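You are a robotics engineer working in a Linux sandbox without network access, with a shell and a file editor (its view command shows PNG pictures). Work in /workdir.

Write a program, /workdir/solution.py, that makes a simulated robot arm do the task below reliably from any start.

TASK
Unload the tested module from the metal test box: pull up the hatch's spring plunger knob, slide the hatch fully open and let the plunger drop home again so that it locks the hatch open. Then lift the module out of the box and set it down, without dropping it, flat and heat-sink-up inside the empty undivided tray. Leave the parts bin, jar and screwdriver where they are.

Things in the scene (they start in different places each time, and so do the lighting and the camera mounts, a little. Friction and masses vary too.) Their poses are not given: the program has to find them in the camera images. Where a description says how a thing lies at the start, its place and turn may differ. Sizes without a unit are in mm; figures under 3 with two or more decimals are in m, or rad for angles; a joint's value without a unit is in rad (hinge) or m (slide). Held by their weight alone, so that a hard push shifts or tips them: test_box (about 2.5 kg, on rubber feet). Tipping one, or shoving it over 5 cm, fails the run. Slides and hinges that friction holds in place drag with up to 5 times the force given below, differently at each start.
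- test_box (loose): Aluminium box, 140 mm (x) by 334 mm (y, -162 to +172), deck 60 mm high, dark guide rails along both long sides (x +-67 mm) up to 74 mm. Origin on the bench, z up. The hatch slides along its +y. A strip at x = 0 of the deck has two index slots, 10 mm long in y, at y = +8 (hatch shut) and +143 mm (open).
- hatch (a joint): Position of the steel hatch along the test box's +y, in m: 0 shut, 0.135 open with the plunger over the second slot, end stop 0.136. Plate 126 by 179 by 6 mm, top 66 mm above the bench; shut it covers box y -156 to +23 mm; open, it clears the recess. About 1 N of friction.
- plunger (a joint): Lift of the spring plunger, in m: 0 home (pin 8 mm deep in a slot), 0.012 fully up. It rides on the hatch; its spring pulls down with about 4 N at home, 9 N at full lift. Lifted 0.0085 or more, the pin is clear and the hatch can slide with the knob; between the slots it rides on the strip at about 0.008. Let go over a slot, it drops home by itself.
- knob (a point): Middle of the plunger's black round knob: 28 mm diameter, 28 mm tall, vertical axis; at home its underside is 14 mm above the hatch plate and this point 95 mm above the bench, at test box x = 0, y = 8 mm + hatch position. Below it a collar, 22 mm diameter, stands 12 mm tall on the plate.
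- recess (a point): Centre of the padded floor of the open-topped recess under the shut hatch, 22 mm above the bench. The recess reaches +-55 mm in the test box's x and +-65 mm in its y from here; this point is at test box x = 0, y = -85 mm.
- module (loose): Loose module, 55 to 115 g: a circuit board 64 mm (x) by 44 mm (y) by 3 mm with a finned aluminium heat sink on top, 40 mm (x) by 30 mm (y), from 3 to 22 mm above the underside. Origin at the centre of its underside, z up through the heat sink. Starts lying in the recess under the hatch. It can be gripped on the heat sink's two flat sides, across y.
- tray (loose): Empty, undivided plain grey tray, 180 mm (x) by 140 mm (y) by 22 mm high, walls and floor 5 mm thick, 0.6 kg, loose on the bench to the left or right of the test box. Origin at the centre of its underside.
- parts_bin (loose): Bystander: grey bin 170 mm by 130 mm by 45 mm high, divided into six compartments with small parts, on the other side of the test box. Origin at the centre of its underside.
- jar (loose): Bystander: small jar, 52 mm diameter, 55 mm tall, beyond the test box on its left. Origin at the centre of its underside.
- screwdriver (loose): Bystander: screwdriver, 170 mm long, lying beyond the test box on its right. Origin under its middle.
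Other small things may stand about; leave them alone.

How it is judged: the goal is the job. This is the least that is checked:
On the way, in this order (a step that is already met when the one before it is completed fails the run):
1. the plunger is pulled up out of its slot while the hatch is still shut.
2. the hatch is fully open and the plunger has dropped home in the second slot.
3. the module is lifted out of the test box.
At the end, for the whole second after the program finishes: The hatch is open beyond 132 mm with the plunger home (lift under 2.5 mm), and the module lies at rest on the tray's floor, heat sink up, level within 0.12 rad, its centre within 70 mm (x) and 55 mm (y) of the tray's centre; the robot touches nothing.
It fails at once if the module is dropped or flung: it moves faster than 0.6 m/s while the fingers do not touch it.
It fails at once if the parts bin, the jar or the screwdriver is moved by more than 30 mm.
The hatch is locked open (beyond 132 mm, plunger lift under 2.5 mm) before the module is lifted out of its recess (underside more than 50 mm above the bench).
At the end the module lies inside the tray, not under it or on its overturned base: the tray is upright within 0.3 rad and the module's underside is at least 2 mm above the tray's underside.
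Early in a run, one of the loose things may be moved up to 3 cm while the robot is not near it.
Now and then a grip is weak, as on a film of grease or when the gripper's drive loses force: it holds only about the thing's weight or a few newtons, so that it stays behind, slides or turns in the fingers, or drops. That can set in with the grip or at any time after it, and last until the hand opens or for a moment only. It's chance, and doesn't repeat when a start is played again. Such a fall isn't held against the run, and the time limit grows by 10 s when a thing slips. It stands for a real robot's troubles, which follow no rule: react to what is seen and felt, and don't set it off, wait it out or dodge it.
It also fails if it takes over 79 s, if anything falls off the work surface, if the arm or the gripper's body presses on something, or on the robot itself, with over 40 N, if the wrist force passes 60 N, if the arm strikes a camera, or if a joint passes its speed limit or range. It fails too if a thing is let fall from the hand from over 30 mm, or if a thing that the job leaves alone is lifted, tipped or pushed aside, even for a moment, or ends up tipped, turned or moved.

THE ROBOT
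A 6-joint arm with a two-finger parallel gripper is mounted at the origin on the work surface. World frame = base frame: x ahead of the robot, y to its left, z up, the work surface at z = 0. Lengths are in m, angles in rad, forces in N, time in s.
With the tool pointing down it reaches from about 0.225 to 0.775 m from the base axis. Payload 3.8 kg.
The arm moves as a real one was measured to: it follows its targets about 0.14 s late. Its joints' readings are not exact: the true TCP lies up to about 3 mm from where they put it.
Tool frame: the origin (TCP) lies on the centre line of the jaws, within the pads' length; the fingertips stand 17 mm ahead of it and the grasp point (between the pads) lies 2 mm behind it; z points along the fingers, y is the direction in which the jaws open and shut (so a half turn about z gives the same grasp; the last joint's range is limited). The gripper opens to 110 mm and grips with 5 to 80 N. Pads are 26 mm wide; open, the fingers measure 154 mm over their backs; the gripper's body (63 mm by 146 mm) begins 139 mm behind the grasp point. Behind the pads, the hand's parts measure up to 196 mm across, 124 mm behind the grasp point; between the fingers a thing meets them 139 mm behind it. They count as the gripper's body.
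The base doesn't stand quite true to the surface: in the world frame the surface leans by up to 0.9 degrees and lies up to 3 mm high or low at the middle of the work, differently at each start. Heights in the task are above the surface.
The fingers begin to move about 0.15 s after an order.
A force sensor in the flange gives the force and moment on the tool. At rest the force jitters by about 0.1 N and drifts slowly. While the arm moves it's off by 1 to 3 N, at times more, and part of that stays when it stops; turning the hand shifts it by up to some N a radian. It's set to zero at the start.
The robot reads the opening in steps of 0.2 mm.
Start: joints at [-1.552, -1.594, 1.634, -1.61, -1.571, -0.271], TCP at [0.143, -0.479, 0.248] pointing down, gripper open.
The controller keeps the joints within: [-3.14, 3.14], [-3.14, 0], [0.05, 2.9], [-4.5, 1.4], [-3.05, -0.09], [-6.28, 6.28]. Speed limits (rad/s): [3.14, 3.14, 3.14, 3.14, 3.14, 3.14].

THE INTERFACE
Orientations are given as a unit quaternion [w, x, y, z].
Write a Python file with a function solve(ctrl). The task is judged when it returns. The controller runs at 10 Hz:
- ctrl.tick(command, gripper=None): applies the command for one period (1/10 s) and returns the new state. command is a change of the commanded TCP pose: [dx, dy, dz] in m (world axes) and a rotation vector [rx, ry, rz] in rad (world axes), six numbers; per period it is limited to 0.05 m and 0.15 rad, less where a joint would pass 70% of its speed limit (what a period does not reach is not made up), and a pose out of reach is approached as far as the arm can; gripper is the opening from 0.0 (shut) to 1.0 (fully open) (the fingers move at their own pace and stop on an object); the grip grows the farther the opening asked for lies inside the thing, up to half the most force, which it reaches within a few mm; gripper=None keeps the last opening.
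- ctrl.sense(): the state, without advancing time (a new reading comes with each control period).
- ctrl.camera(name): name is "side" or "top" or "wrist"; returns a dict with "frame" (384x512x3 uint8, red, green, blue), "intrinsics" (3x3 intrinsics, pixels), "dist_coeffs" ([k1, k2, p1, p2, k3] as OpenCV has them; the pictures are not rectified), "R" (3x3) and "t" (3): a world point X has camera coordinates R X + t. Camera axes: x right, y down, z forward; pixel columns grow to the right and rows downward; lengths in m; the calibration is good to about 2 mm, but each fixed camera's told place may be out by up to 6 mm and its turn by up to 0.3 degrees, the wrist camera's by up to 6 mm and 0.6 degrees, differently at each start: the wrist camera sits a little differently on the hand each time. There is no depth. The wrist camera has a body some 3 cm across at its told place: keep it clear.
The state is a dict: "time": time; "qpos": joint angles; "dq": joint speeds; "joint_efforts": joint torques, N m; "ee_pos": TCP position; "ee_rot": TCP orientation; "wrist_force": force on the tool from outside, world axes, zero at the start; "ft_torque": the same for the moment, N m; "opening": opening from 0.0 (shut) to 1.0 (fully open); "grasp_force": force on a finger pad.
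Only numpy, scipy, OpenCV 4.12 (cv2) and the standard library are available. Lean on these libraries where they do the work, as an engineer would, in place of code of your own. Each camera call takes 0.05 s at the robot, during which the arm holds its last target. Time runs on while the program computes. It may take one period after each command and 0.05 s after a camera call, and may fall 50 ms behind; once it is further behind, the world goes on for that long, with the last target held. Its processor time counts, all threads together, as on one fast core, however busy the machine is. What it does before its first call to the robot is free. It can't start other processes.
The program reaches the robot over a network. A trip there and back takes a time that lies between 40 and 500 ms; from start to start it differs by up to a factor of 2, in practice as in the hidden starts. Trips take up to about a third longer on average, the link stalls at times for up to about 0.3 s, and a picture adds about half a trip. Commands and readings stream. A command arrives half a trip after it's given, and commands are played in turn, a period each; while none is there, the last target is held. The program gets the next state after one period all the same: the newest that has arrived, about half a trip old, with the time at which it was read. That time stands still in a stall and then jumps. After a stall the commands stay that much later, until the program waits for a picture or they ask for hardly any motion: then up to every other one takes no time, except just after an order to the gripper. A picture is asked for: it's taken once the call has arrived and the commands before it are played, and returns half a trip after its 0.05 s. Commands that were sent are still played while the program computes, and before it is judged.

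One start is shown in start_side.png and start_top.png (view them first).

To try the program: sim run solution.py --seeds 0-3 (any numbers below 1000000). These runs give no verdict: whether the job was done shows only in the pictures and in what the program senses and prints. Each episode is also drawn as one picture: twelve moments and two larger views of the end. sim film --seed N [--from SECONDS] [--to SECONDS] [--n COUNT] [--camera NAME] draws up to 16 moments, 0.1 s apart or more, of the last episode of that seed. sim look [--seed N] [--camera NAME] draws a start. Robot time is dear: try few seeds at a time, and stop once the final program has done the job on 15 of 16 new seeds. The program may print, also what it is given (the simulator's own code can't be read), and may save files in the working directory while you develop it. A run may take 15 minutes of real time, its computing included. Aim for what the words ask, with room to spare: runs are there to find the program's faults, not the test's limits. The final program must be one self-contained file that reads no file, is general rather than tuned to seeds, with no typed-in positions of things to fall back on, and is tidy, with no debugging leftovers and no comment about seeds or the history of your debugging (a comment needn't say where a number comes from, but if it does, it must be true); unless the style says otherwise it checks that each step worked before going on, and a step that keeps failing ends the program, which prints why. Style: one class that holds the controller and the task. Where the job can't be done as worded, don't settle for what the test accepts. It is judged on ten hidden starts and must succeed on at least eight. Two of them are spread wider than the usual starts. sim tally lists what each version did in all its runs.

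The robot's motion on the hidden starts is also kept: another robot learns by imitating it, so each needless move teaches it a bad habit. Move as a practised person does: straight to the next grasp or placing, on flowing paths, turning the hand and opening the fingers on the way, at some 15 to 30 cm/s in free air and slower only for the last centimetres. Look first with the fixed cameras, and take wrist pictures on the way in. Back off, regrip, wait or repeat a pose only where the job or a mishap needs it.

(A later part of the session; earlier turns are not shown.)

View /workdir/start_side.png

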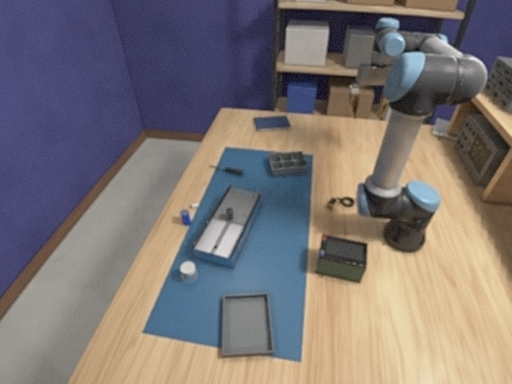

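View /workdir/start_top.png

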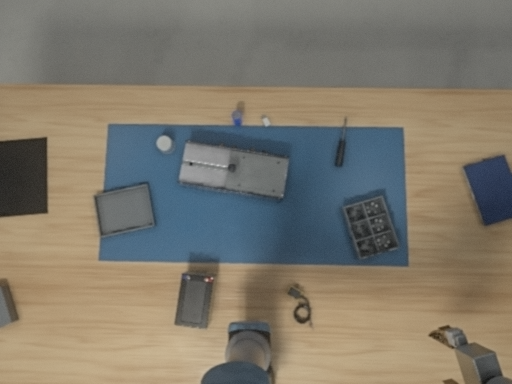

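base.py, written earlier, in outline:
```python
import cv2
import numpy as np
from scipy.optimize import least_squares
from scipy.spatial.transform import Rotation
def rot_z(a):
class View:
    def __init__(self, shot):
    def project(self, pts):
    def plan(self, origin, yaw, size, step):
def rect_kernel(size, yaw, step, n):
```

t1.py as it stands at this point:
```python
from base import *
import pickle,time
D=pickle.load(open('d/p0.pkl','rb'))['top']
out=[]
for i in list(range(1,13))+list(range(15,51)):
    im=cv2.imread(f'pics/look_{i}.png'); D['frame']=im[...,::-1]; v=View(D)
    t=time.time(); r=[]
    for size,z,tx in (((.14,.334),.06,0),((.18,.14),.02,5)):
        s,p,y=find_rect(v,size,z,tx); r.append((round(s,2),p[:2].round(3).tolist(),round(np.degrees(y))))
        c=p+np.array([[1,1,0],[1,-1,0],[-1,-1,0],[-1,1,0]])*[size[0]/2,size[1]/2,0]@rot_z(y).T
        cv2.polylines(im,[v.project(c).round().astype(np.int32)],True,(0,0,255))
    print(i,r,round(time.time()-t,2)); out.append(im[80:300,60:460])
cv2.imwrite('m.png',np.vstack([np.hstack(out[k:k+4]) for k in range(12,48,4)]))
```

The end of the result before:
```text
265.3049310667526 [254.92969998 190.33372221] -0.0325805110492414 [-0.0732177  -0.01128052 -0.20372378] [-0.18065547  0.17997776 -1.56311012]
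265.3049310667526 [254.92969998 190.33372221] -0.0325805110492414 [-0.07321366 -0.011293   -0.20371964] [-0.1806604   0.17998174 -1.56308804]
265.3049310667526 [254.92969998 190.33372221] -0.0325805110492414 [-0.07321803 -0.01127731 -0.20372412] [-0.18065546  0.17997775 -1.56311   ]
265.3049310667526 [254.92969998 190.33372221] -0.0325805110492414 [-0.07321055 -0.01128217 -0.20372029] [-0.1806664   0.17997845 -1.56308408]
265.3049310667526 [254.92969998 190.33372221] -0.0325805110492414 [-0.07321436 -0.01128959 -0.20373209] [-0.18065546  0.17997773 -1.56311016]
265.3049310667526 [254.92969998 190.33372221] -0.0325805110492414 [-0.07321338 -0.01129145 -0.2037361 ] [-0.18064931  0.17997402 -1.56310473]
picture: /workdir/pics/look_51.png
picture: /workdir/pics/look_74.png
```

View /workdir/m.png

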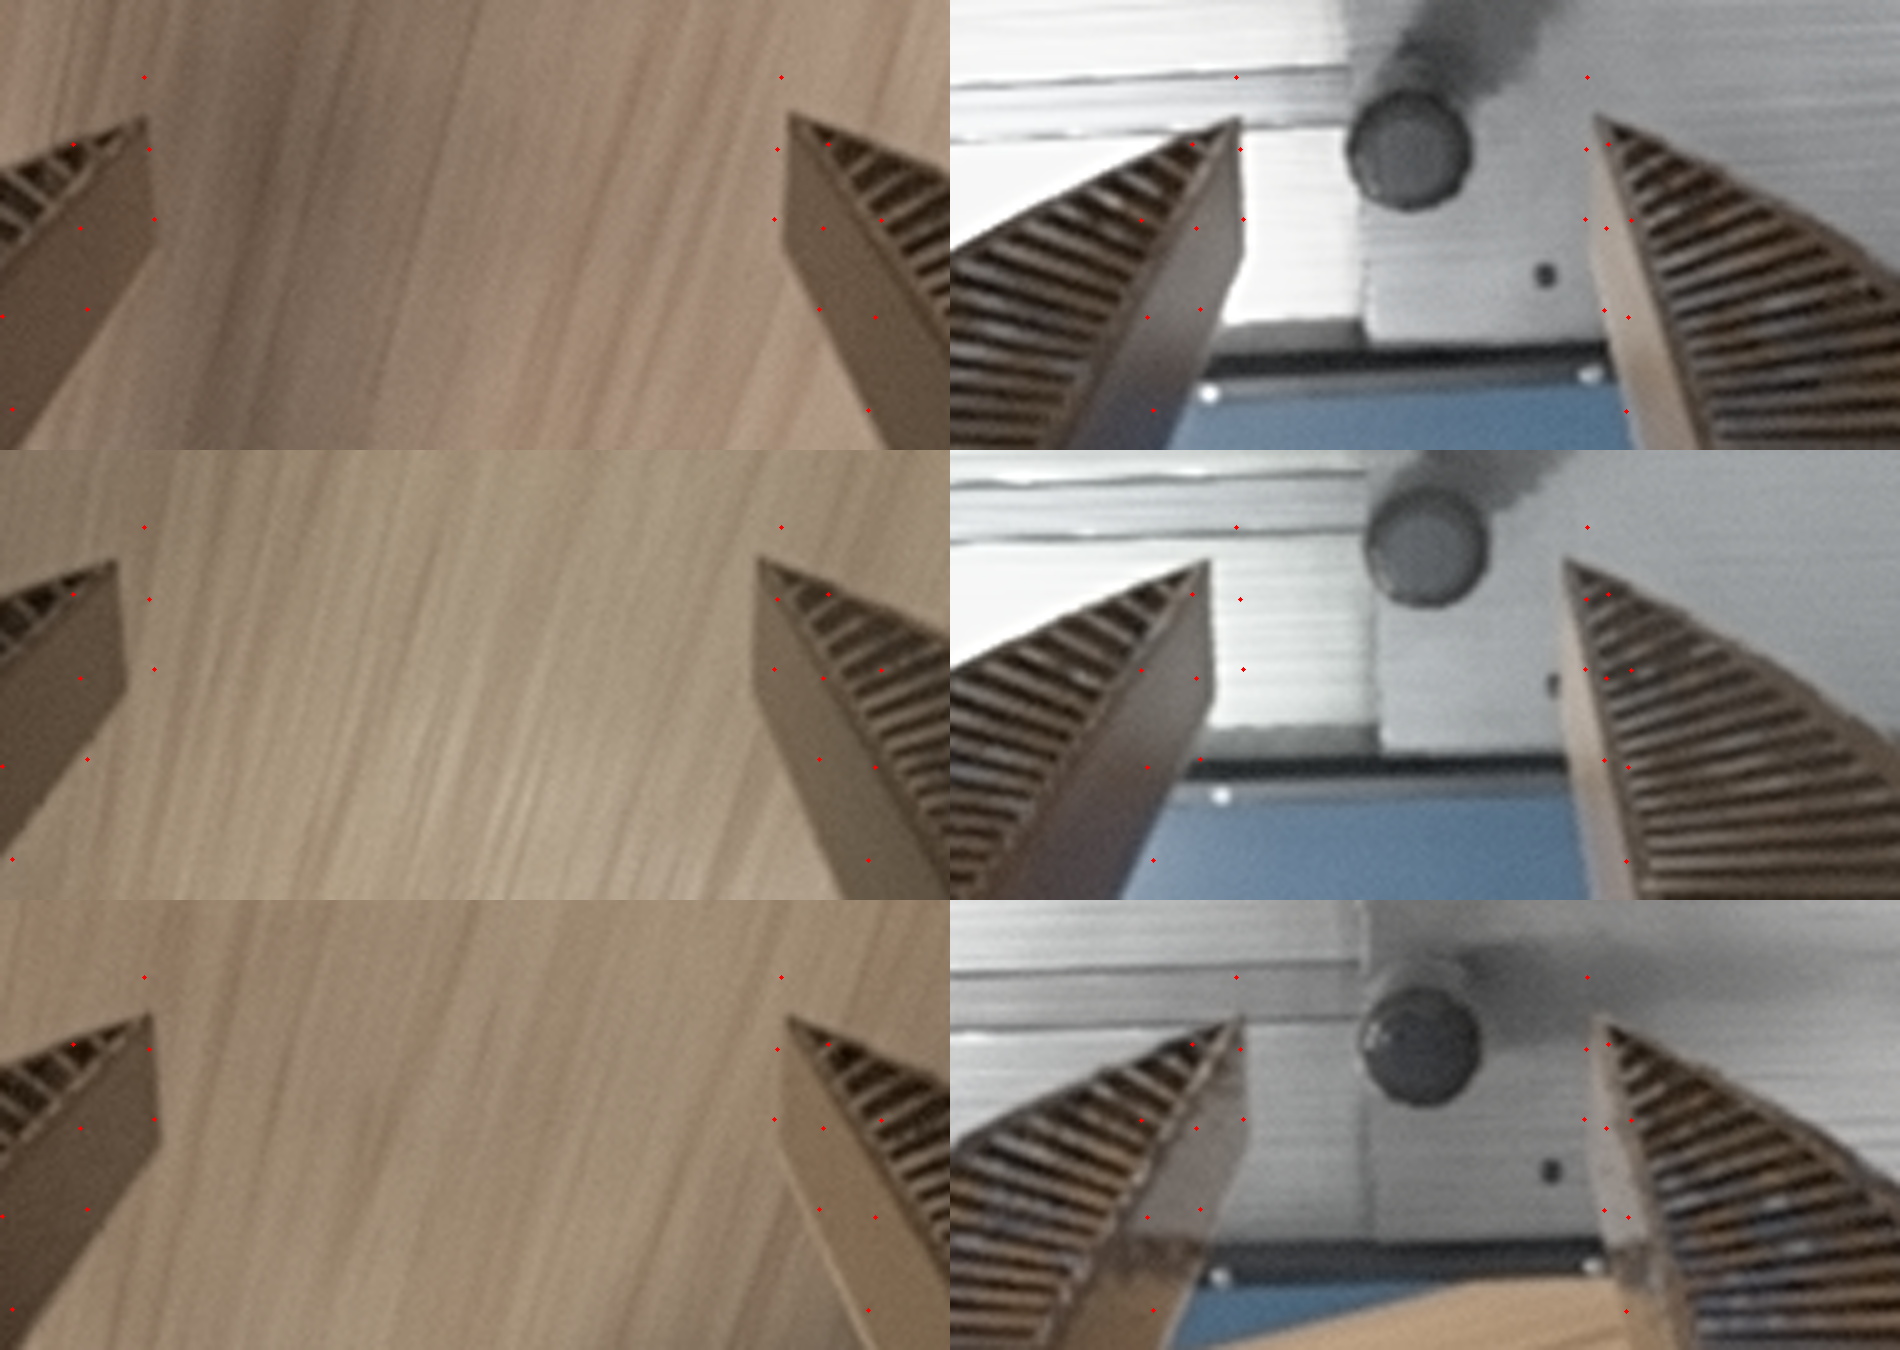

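```bash
cd /workdir; cat > t3.py <<'E'
from base import *
import pickle
n,c,s=pickle.load(open('d/h1.pkl','rb'))[0][2]
v=View(c); q=s['ee_rot'];R=Rotation.from_quat([*q[1:],q[0]]).as_matrix()
P=np.array([[x,y,.017] for x in(-.013,.013) for y in (-.055,.055)])
uv=v.project(P@R.T+s['ee_pos']);print(uv)
o=[]
for i in range(51,75):
    im=cv2.resize(cv2.imread(f'pics/look_{i}.png')[180:365,100:390],None,fx=1.6,fy=1.6,interpolation=cv2.INTER_CUBIC)
    for p in uv: cv2.circle(im,tuple(((p-[100,180]+.5)*1.6-.5).round().astype(int)),2,(0,0,255),-1)
    o.append(im)
cv2.imwrite('m.png',np.vstack([np.hstack(o[k:k+4]) for k in range(0,24,4)]))
E
python3 t3.py
```

View /workdir/m.png

```text
[[305.72116728 200.04645455]
 [178.36134454 200.04265246]
 [304.41697548 228.38256676]
 [180.33619894 228.33200637]]
```

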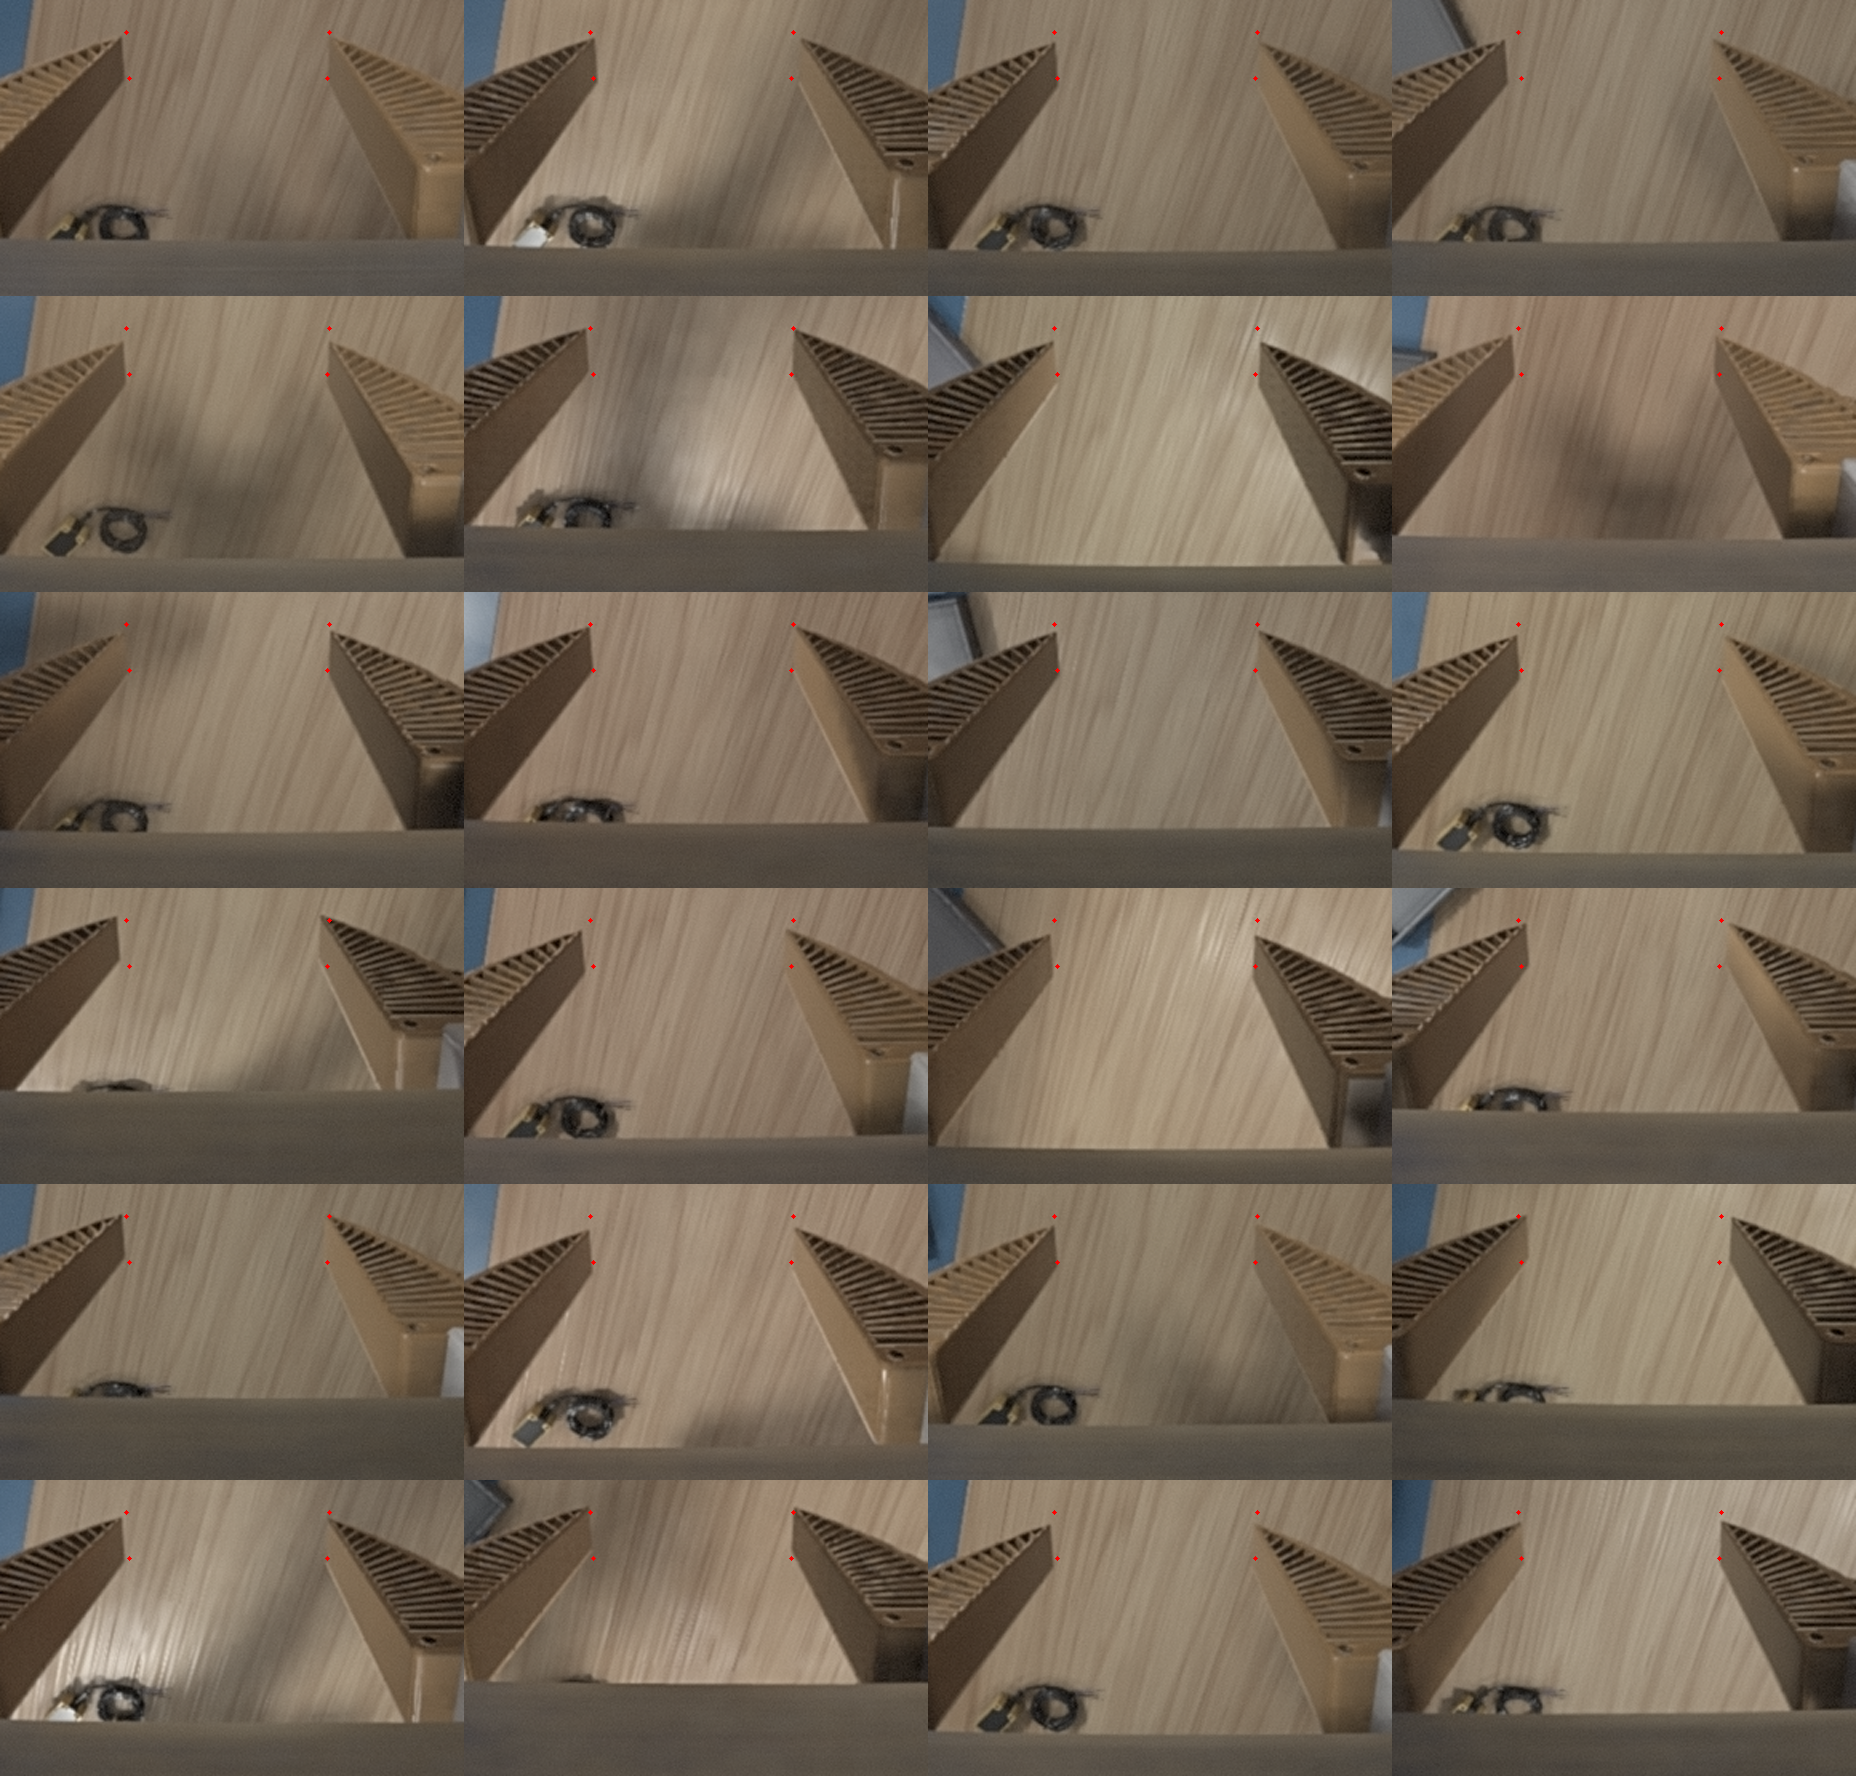

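```bash
cd /workdir; cat > vis.py <<'E'
import cv2
import numpy as np
from scipy.interpolate import BPoly
from scipy.optimize import least_squares
from scipy.spatial.transform import Rotation

cv2.setNumThreads(1)


def rot_z(angle):
    c, s = np.cos(angle), np.sin(angle)
    return np.array([[c, -s, 0], [s, c, 0], [0, 0, 1]])


def to_world(pose, points):
    """Points of a thing at pose (x, y, z, yaw), in the world."""
    return np.asarray(points, float) @ rot_z(pose[3]).T + pose[:3]


def to_local(pose, points):
    return (np.asarray(points, float) - pose[:3]) @ rot_z(pose[3])


def edges(*lines, spacing=0.004):
    """Polylines cut into short pieces: an array of (piece, end, xyz)."""
    pieces = []
    for line in lines:
        line = np.asarray(line, float)
        for a, b in zip(line, line[1:]):
            p = np.linspace(a, b, 2 + int(np.linalg.norm(b - a) / spacing))
            pieces.append(np.stack([p[:-1], p[1:]], 1))
    return np.concatenate(pieces)


def rectangle(size, z):
    """A closed anticlockwise outline about the z axis."""
    x, y = np.divide(size, 2)
    return [[x, y, z], [-x, y, z], [-x, -y, z], [x, -y, z], [x, y, z]]


class View:
    """A calibrated picture."""

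    def __init__(self, shot):
        self.rgb = np.asarray(shot["frame"], np.float32)
        self.K = np.array(shot["intrinsics"], float)
        self.dist = np.array(shot["dist_coeffs"], float)
        self.R = np.array(shot["R"], float)
        self.centre = -self.R.T @ np.array(shot["t"], float)
        self.clear = np.ones(self.rgb.shape[:2], np.float32)

    def project(self, points):
        local = ((points - self.centre) @ self.R.T).reshape(-1, 3)
        pixels = cv2.projectPoints(local, np.zeros(3), np.zeros(3), self.K, self.dist)[0]
        return pixels.reshape(*np.shape(points)[:-1], 2)

    @staticmethod
    def sample(image, pixels):
        return cv2.remap(image, pixels.astype(np.float32), None, cv2.INTER_LINEAR)

    def fit(self, model, guess, spread, reaches, polarity=0):
        """Fit the edge pieces model(parameters) to the picture's edges.

        spread is how far off each guessed parameter may be, reaches the search distance
        in pixels of each round. Polarity +1 asks for edges brighter on their left as seen
        from above, -1 for darker, 0 for any change of colour.
        Returns the parameters and the share of the visible pieces that lie on an edge.
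        """
        guess, spread = np.array(guess, float), np.array(spread, float)
        tone = np.sqrt(self.rgb)
        x = np.zeros(len(guess))
        for reach in reaches:
            ends = self.project(model(guess + x * spread))
            middle, along = ends.mean(1), ends[:, 1] - ends[:, 0]
            normal = along[:, ::-1] * [1, -1] / np.linalg.norm(along, axis=1, keepdims=True)
            steps = np.arange(-reach - 1, reach + 1.01, 0.25)
            scan = middle[:, None] + steps[:, None] * normal[:, None]
            profile = sum(self.sample(tone, scan + k * along[:, None]) for k in (-0.33, 0, 0.33)) / 3
            slope = cv2.GaussianBlur(np.gradient(profile, 0.25, axis=1), (9, 1), 2)
            if polarity:
                slope = polarity * slope.mean(2)
            else:
                slope = abs(slope.mean(2)) + abs(slope[..., 0] - slope[..., 2])
            inner = slope[:, 4:-4]
            peaks = inner * (inner >= slope[:, 3:-5]) * (inner >= slope[:, 5:-3])
            best = (peaks * np.exp(-0.5 * (steps[4:-4] / reach) ** 2)).argmax(1)
            visible = self.sample(self.clear, scan).min(1) > 0.5
            found = visible & (peaks[np.arange(len(best)), best] > 0.1)
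            if found.sum() < 8:
                return guess, 0.0
            target = middle + steps[4:-4][best, None] * normal

            def misfit(x):
                miss = self.project(model(guess + x * spread)[found].mean(1)) - target[found]
                return np.append((miss * normal[found]).sum(1), 0.5 * x)

            x = least_squares(misfit, x, loss="cauchy", f_scale=max(0.4, reach / 4), max_nfev=12).x
        return guess + x * spread, (abs(misfit(x)[:-len(x)]) < 1).sum() / visible.sum()
E
cat > t4.py <<'E'
from vis import *
import pickle
np.set_printoptions(precision=2,suppress=True,linewidth=200)
n,c,s=pickle.load(open('d/h1.pkl','rb'))[0][2]
q=s['ee_rot'];R=Rotation.from_quat([*q[1:],q[0]]).as_matrix()
def fingers(sh,o):
    w,w2,g,g2,t0,t1=sh
    E=[]
    for k in(-1,1):
        for a,b,m in (([-w*.8,k*(o+g),.017],[w*.9,k*(o+g),.017],12),([w,k*(o+g),.017],[w2,k*(o+g2),-.06],25),([-w,k*(o+t0),.017],[-w2,k*(o+t1),-.03],20)):
            p=np.linspace(a,b,m+1);E.append(np.stack([p[:-1],p[1:]],1))
    return np.concatenate(E)
sh=np.array([.0118,.0125,.0005,.0005,.001,.014])
V=[]
for i in range(51,75):
    c['frame']=cv2.imread(f'pics/look_{i}.png')[...,::-1];V.append(View(c))
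def model(p,sh): return (Rotation.from_rotvec(p[3:6]).apply(fingers(sh,.055).reshape(-1,3)).reshape(-1,2,3)+p[:3])@R.T+s['ee_pos']
P=np.zeros((24,6));P[:,0]=.003
for it in range(5):
    S=[];Q=[]
    for i,v in enumerate(V):
        P[i],qq=v.fit(lambda p:model(p,sh),[.003,0,0,0,0,0],[.004]*3+[.005]*3,(10,6,3,2))
        r,_=v.fit(lambda z:model(P[i],z),sh,[.002]*6,(3,2));S.append(r);Q.append(qq)
    sh=np.median(S,0);print(sh*1e3,np.std(S,0)*1e3,np.mean(Q),P.mean(0)*1e3,P.std(0)*1e3)
print(np.c_[P*1e3,Q])
o=[]
for i in (0,1,5,6):
    v=V[i];im=cv2.resize(v.rgb[180:350,60:420,::-1].astype(np.uint8),None,fx=2.6,fy=2.6,interpolation=cv2.INTER_CUBIC)
    for p in v.project(model(P[i],sh).mean(1)): cv2.circle(im,tuple(((p-[60,180]+.5)*2.6-.5).round().astype(int)),1,(0,0,255),-1)
    o.append(im)
cv2.imwrite('m.png',np.vstack([np.hstack(o[:2]),np.hstack(o[2:])]))
E
python3 t4.py
```

View /workdir/m.png

```text
[12.46 12.63  0.61  0.65 -0.71 17.11] [0.36 0.42 0.06 0.3  1.15 2.48] 0.8183479532163743 [ 2.05  0.84  0.77 -1.08 -4.18 -6.31] [ 2.87  2.48  2.51  6.03  5.09 18.86]
[13.01 12.92  0.74  0.79 -2.52 18.45] [0.18 0.43 0.05 0.26 0.62 1.58] 0.8896198830409356 [ 1.89  0.67  0.83 -3.41 -5.47 -0.41] [ 2.84  2.44  2.39  5.31  4.78 13.07]
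[13.17 13.11  0.79  0.78 -3.16 18.97] [0.21 0.27 0.04 0.17 0.65 0.88] 0.9195906432748538 [ 1.85  0.67  0.73 -1.41 -6.59 -0.55] [2.85 2.55 2.41 4.18 4.65 9.09]
[13.17 13.05  0.81  0.71 -3.24 18.97] [0.22 0.28 0.06 0.17 0.66 0.92] 0.922514619883041 [  1.94   0.57   0.69  -5.25 -11.99   0.9 ] [ 2.74  2.43  2.54 21.19 39.49 10.61]
[13.2  12.99  0.83  0.64 -3.31 19.1 ] [0.24 0.25 0.06 0.13 0.61 0.75] 0.9254385964912281 [  1.93   0.57   0.79  -5.13 -11.36   0.66] [ 2.74  2.44  2.53 20.34 39.15 10.1 ]
[[  -0.16    1.17   -2.28   -3.76   -0.34   -0.33    0.95]
 [   1.09   -3.34   -0.61   -0.51  -12.14    1.38    0.94]
 [   3.64   -1.12    0.01   -2.25   -4.86   -2.24    0.93]
 [   1.84    6.72   -0.34    0.2    -3.91   -7.02    0.87]
 [   4.98    1.19   -0.68    1.37   -4.39   -2.34    0.96]
 [  -2.06    1.12   -1.88    3.41   -1.07    2.4     0.98]
 [   4.8    -0.4    -1.78    1.85   -0.92    1.87    0.94]
 [   2.46    3.53    2.43   -2.87   -8.12    3.85    0.96]
 [   1.77    0.57   -1.09    0.25    0.98   -9.29    0.91]
 [  -0.43   -0.45    0.53   -1.01   -4.63   -1.91    0.94]
 [   3.07   -0.66    3.63   -1.37   -8.     -7.72    0.96]
 [   3.3    -0.58   -3.19    1.26   -0.26    1.14    0.9 ]
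 [  -1.66    2.45    4.83 -101.2  -198.23   30.12    0.8 ]
 [   3.64    4.61    1.77   -6.85   -3.95  -13.26    0.94]
 [   6.15    2.15    0.68   -1.13    0.36   -1.46    0.95]
 [   0.9    -3.74    4.15    2.69   -0.82   -2.11    0.94]
 [  -1.12    1.24   -0.65   -2.3    -3.66   29.05    0.86]
 [   4.61   -0.3    -0.87   -5.97   -4.29   -8.2     0.91]
 [   4.31    0.72    4.93   -7.61   -9.06   -4.29    0.95]
 [  -1.58   -4.55    1.28    7.91    4.05    7.16    0.93]
 [   0.81    1.01   -2.04   -5.45   -9.26    7.93    0.92]
 [  -4.34    0.62    2.22    2.62   -0.52    3.3     0.95]
 [   5.19    2.27    1.47    1.14   -0.21   -4.91    0.88]
 [   5.     -0.45    6.48   -3.51    0.69   -7.18    0.96]]
```

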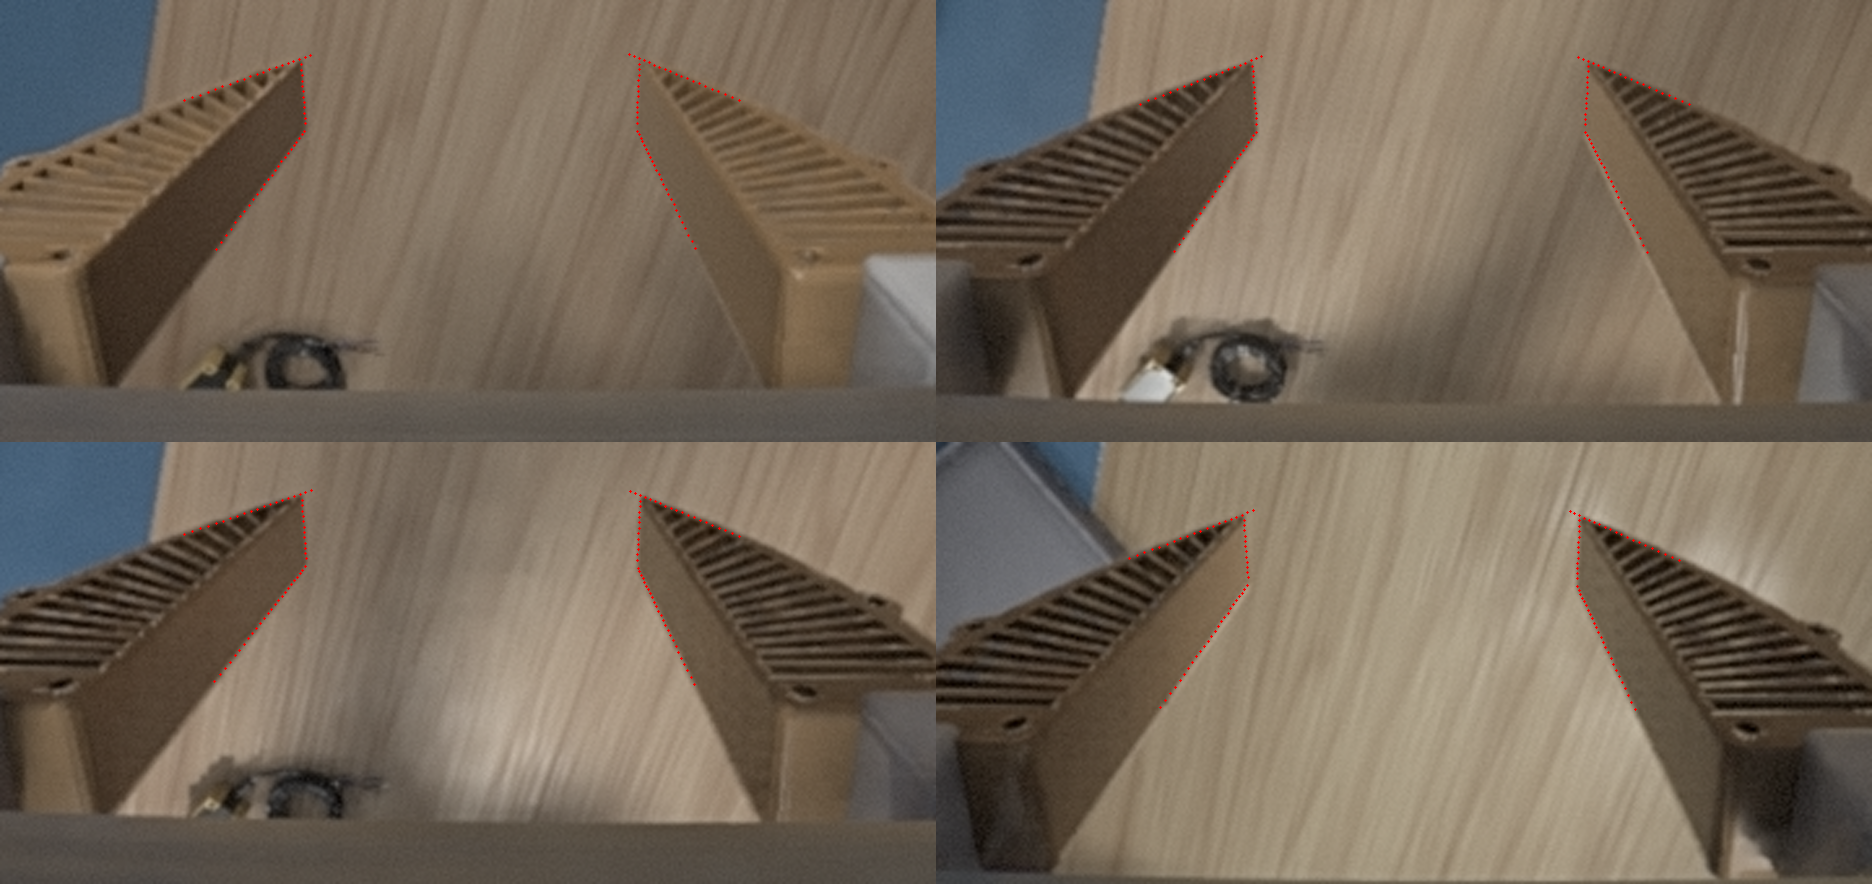

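```bash
cd /workdir; python3 - <<'E'
s=open('vis.py').read()
a=s.index("            def misfit(x):")
s=s[:a]+'''            tolerance = max(0.4, reach / 4)

            def miss(x):
                pixels = self.project(model(guess + x * spread)[found].mean(1))
                return ((pixels - target[found]) * normal[found]).sum(1)

            def cost(x):
                return np.append(tolerance * np.arctan(miss(x) / tolerance), x)

            x = least_squares(cost, x, max_nfev=8, ftol=1e-3).x
        return guess + x * spread, (abs(miss(x)) < 1).sum() / visible.sum()

    def plan(self, centre, span, step):
        """The picture and its clear part, redrawn on a level plane: columns x, rows y."""
        shape = 2 * (np.array(span) / step / 2).astype(int) + 1
        corner = centre - np.append(shape // 2 * step, 0)
        to_camera = self.R @ np.column_stack([[step, 0, 0], [0, step, 0], corner - self.centre])
        pixels = cv2.initUndistortRectifyMap(self.K, self.dist, np.linalg.inv(to_camera), np.eye(3),
                                             shape.tolist(), cv2.CV_32FC2)[0]
        return self.sample(self.rgb, pixels), self.sample(self.clear, pixels), corner

    def search(self, size, colour, centre, span, yaws, step, plain=0.0):
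        """Best place for a level rectangle of a colour: its pose and its score.

        A place scores for the colour inside but not around it and for edges along its outline,
        and loses, by the weight plain, for texture inside.
        """
        half = int((np.hypot(*size) / 2) / step) + 6
        rgb, clear, corner = self.plan(centre, np.add(span, 2 * half * step), step)
        clear = cv2.erode(clear, np.ones((3, 3)))
        paint = (colour(rgb) - 0.3) * clear
        tone = np.log(rgb + 10)
        slope = (cv2.Sobel(tone, -1, 1, 0) + 1j * cv2.Sobel(tone, -1, 0, 1)) / 8
        energy = (abs(slope) ** 2).mean(2)
        grain = (slope ** 2).mean(2) / (energy + 0.03 ** 2) * clear
        texture = np.sqrt(energy) * clear
        x, y = np.meshgrid(*2 * [np.arange(-half, half + 1)])
        best, best_score = None, -np.inf
        for yaw in yaws:
            turned = (x + 1j * y) * np.exp(-1j * yaw)
            in_x, in_y = size[0] / 2 / step - abs(turned.real), size[1] / 2 / step - abs(turned.imag)
            depth = np.minimum(in_x, in_y)
            inside = np.clip(depth + 0.5, 0, 1)
            around = np.clip(depth + 4.5, 0, 1) - inside
            rim = np.exp(-depth ** 2 + 2j * yaw) * np.sign(in_y - in_x)
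            rim /= abs(rim).sum()
            terms = [(paint, inside / inside.sum() - around / around.sum()),
                     (grain.real, rim.real), (grain.imag, rim.imag)]
            if plain:
                core = depth * step > 0.025
                terms.append((texture, -plain * core / core.sum()))
            score = sum(cv2.matchTemplate(np.float32(a), np.float32(b), cv2.TM_CCORR) for a, b in terms)
            _, top, _, cell = cv2.minMaxLoc(score)
            if top > best_score:
                best, best_score = np.r_[corner[:2] + np.add(cell, half) * step, corner[2], yaw], top
        return best, best_score
'''
s=s.replace('''class View:''','''def grey(rgb):
    return np.exp(-((rgb[..., 0] - rgb[..., 2]) / (rgb.sum(-1) + 1) / 0.08) ** 2)


class View:''')
open('vis.py','w').write(s)
t=open('t4.py').read().replace('.017]','.0135]').replace('[.003,0,0,0,0,0]','[0]*6').replace('[.005]*3','[.004]*3').replace('.0118,.0125,.0005,.0005,.001,.014','.013,.013,0,0,0,.019')
open('t4.py','w').write(t)
E
python3 t4.py
cat > t1.py <<'E'
from vis import *
import pickle,time
D=pickle.load(open('d/p0.pkl','rb'))['top']
for i in list(range(1,13))+list(range(15,51)):
    im=cv2.imread(f'pics/look_{i}.png'); D['frame']=im[...,::-1]; v=View(D)
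    t=time.time(); r=[]
    for size,z,tx in (((.14,.334),.06,0),((.18,.14),.02,6),((.18,.14),.02,6)):
        p,s=v.search(size,grey,np.array([.52,0,z]),(.55,1.3),np.radians(np.arange(-90,90,5)),.006,tx); r.append((round(s,2),p[:2].round(3).tolist(),round(np.degrees(p[3]))))
        cv2.fillConvexPoly(v.clear,v.project(to_world(p,rectangle(size,0))).astype(np.int32),0)
    print(i,r,round(time.time()-t,2))
E
python3 t1.py
```

```text
[12.22 12.87 -0.17  0.05  0.56 18.91] [0.24 0.25 0.21 0.21 0.67 0.37] 0.8585526315789475 [ 1.34  0.45 -0.92  0.21  1.02  0.45] [2.9  2.35 2.4  1.41 0.38 1.2 ]
[12.   12.83 -0.23  0.07  0.77 18.86] [0.15 0.22 0.06 0.12 0.28 0.31] 0.9272660818713451 [ 1.35  0.47 -0.39 -0.24  0.46 -0.04] [2.89 2.46 2.37 1.69 0.76 1.65]
[11.93 12.76 -0.24  0.09  0.8  18.83] [0.15 0.2  0.07 0.1  0.26 0.33] 0.9349415204678362 [ 1.35  0.46 -0.21 -0.29  0.14 -0.14] [2.88 2.49 2.36 1.88 0.81 1.95]
[11.94 12.76 -0.23  0.08  0.77 18.71] [0.15 0.2  0.08 0.1  0.24 0.34] 0.9407894736842106 [ 1.38  0.48 -0.04 -0.37 -0.1  -0.2 ] [2.88 2.49 2.36 2.01 0.82 2.07]
[11.96 12.73 -0.23  0.07  0.73 18.65] [0.15 0.21 0.07 0.1  0.25 0.32] 0.9437134502923977 [ 1.37  0.48 -0.04 -0.37 -0.08 -0.22] [2.87 2.48 2.33 1.99 0.79 2.03]
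[[-0.66  0.96 -3.02 -1.14  0.83 -0.15  0.97]
 [ 0.8  -3.46 -1.05 -0.21 -1.63  1.44  0.96]
 [ 3.19 -1.35 -0.89 -1.06 -0.4  -0.62  0.95]
 [ 1.48  6.26 -1.2  -0.14 -0.17 -1.59  0.91]
 [ 4.51  0.9  -1.5   0.83 -0.51  0.56  0.98]
 [-2.49  0.94 -2.3   2.6   0.71  2.98  0.99]
 [ 4.27 -0.53 -2.66  1.53  0.68  1.91  0.96]
 [ 1.99  3.33  1.61 -0.05 -0.92  2.52  0.96]
 [ 1.3   0.14 -1.15 -0.85  0.76 -1.9   0.91]
 [-0.85 -0.72 -0.54 -0.03 -0.37 -0.2   0.94]
 [ 2.7  -0.99  2.78 -1.47 -0.75 -2.8   0.96]
 [ 2.81 -0.75 -3.74  1.25  0.81  0.63  0.93]
 [-3.84  4.57  2.24 -4.61 -0.91 -3.5   0.98]
 [ 3.21  3.71 -0.94 -1.8  -1.22 -1.75  0.87]
 [ 5.58  1.89 -0.12 -0.09  0.78  0.19  0.99]
 [ 0.43 -3.92  3.23  1.34  0.7  -0.22  0.97]
 [-2.11  2.28  2.67 -0.07 -0.45  0.74  0.9 ]
 [ 4.13 -0.69 -2.09 -3.29 -0.43 -3.52  0.93]
 [ 3.9   0.51  3.92 -3.97 -1.4  -3.14  0.98]
 [-2.19 -4.39 -0.52  4.    0.82  2.91  0.89]
 [ 0.44  1.08 -2.28 -1.9  -0.54  1.6   0.85]
 [-4.87  0.49  1.15  1.83  0.62  2.22  0.98]
 [ 4.69  1.87  0.28  0.76  0.27 -0.4   0.92]
 [ 4.46 -0.76  5.25 -2.25  0.69 -3.1   0.94]]
1 [(1.59, [0.622, 0.036], -15), (1.5, [0.442, 0.39], 5), (0.58, [0.496, -0.336], -15)] 0.2
2 [(1.54, [0.676, 0.03], 15), (1.34, [0.538, -0.294], 50), (0.63, [0.25, 0.15], -5)] 0.19
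3 [(1.48, [0.46, -0.072], -15), (1.44, [0.556, 0.432], 45), (0.48, [0.514, -0.348], 15)] 0.19
4 [(1.62, [0.61, -0.072], 0), (1.46, [0.568, 0.414], 80), (0.6, [0.262, 0.138], -10)] 0.19
5 [(1.56, [0.532, -0.006], -15), (1.42, [0.616, -0.342], -80), (0.44, [0.472, 0.354], 5)] 0.19
6 [(1.58, [0.676, 0.03], -15), (1.39, [0.46, -0.294], -50), (0.55, [0.658, -0.078], -15)] 0.19
7 [(1.54, [0.556, 0.018], -5), (1.47, [0.46, 0.45], 0), (0.62, [0.508, -0.318], 0)] 0.19
8 [(1.62, [0.592, 0.0], -10), (1.41, [0.388, -0.444], 50), (0.71, [0.25, 0.15], -10)] 0.19
9 [(1.58, [0.55, 0.066], 10), (1.41, [0.412, 0.306], 30), (0.42, [0.58, -0.042], 10)] 0.19
10 [(1.58, [0.508, -0.042], 10), (1.37, [0.46, 0.408], 65), (0.73, [0.448, -0.378], 0)] 0.19
11 [(1.58, [0.67, -0.096], -15), (1.34, [0.43, -0.402], 70), (0.56, [0.28, 0.168], -10)] 0.19
12 [(1.52, [0.454, -0.024], -15), (1.18, [0.448, -0.318], 70), (0.43, [0.502, 0.084], -15)] 0.19
15 [(1.56, [0.49, 0.102], -10), (1.33, [0.586, -0.402], 45), (0.47, [0.508, 0.222], -10)] 0.19
16 [(1.54, [0.622, 0.072], -10), (1.39, [0.55, -0.444], -90), (0.53, [0.25, 0.132], -90)] 0.19
17 [(1.56, [0.508, 0.102], 10), (1.47, [0.628, -0.282], -30), (0.43, [0.532, -0.006], 10)] 0.19
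18 [(1.51, [0.676, -0.06], -15), (1.34, [0.406, -0.402], -55), (0.65, [0.49, 0.324], 10)] 0.19
19 [(1.54, [0.472, 0.03], -5), (1.36, [0.538, -0.444], -5), (0.55, [0.418, -0.426], -90)] 0.19
20 [(1.56, [0.7, -0.078], -5), (1.32, [0.532, -0.444], 55), (0.51, [0.256, 0.138], -10)] 0.19
21 [(1.49, [0.598, -0.03], -15), (1.35, [0.442, -0.312], 50), (0.48, [0.544, 0.3], -30)] 0.2
22 [(1.57, [0.598, 0.042], -15), (1.41, [0.406, -0.246], 5), (0.73, [0.508, 0.354], 15)] 0.19
23 [(1.54, [0.472, -0.072], 0), (1.21, [0.448, 0.366], 70), (0.5, [0.46, 0.432], 0)] 0.2
24 [(1.56, [0.514, 0.09], -15), (1.5, [0.442, 0.456], -85), (0.58, [0.532, -0.342], 15)] 0.2
25 [(1.59, [0.586, -0.012], 5), (1.4, [0.382, -0.324], -65), (0.61, [0.25, 0.144], -5)] 0.19
26 [(1.62, [0.676, 0.084], -15), (1.56, [0.556, -0.264], 0), (0.57, [0.472, 0.378], 0)] 0.2
27 [(1.62, [0.55, 0.072], 0), (1.28, [0.496, 0.402], -60), (0.64, [0.478, -0.336], -10)] 0.19
28 [(1.44, [0.49, 0.018], -5), (1.33, [0.448, 0.348], 45), (0.4, [0.538, -0.372], -5)] 0.19
29 [(1.52, [0.52, -0.036], 5), (1.31, [0.406, -0.324], 55), (0.56, [0.562, 0.33], -15)] 0.19
30 [(1.5, [0.496, -0.042], -5), (1.35, [0.436, -0.444], -35), (0.43, [0.406, -0.42], 55)] 0.19
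31 [(1.57, [0.496, -0.03], -15), (1.47, [0.592, -0.318], 65), (0.51, [0.55, 0.324], -5)] 0.19
32 [(1.52, [0.484, -0.048], -5), (1.39, [0.538, -0.492], 20), (0.49, [0.502, -0.504], -70)] 0.19
33 [(1.61, [0.496, -0.084], 5), (1.51, [0.502, 0.288], -60), (0.46, [0.484, 0.318], 30)] 0.2
34 [(1.61, [0.64, 0.066], -5), (1.36, [0.472, -0.438], -15), (0.44, [0.514, 0.342], -30)] 0.2
35 [(1.63, [0.526, -0.024], -5), (1.13, [0.418, 0.45], 75), (0.59, [0.556, -0.324], 5)] 0.2
36 [(1.64, [0.676, 0.06], -10), (1.26, [0.448, -0.354], 60), (0.59, [0.67, -0.054], -10)] 0.19
37 [(1.51, [0.562, 0.012], 5), (1.44, [0.502, 0.336], 65), (0.4, [0.724, -0.402], 85)] 0.21
38 [(1.58, [0.604, -0.096], 15), (1.4, [0.49, 0.234], 50), (0.71, [0.49, -0.378], -5)] 0.21
39 [(1.39, [0.46, 0.006], -5), (1.45, [0.436, -0.306], 10), (0.45, [0.514, 0.372], -15)] 0.21
40 [(1.54, [0.49, -0.042], 10), (1.37, [0.436, 0.324], -75), (0.59, [0.442, -0.402], 0)] 0.21
41 [(1.52, [0.544, 0.036], 5), (1.36, [0.418, -0.408], 10), (0.46, [0.388, -0.42], -80)] 0.21
42 [(1.56, [0.55, 0.03], -5), (1.31, [0.424, 0.408], 25), (0.57, [0.556, 0.156], -5)] 0.21
43 [(1.57, [0.526, -0.024], -15), (1.37, [0.46, 0.258], 25), (0.67, [0.472, -0.372], -10)] 0.2
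44 [(1.58, [0.592, 0.066], 10), (1.36, [0.46, -0.39], -85), (0.62, [0.262, 0.162], -5)] 0.2
45 [(1.61, [0.658, 0.066], 5), (1.43, [0.496, 0.336], 0), (0.54, [0.448, 0.336], -90)] 0.2
46 [(1.65, [0.55, -0.078], 10), (1.47, [0.394, 0.324], 35), (0.51, [0.58, -0.192], 10)] 0.21
47 [(1.57, [0.604, -0.066], 15), (1.46, [0.58, 0.33], -80), (0.62, [0.52, -0.384], 0)] 0.21
48 [(1.61, [0.652, -0.096], 10), (1.43, [0.472, -0.474], 0), (0.52, [0.25, 0.144], -5)] 0.21
49 [(1.58, [0.682, 0.006], 5), (1.53, [0.574, 0.438], 5), (0.57, [0.508, -0.354], 5)] 0.21
50 [(1.57, [0.658, 0.018], -10), (1.56, [0.508, -0.276], 15), (0.65, [0.256, 0.138], -5)] 0.21
```

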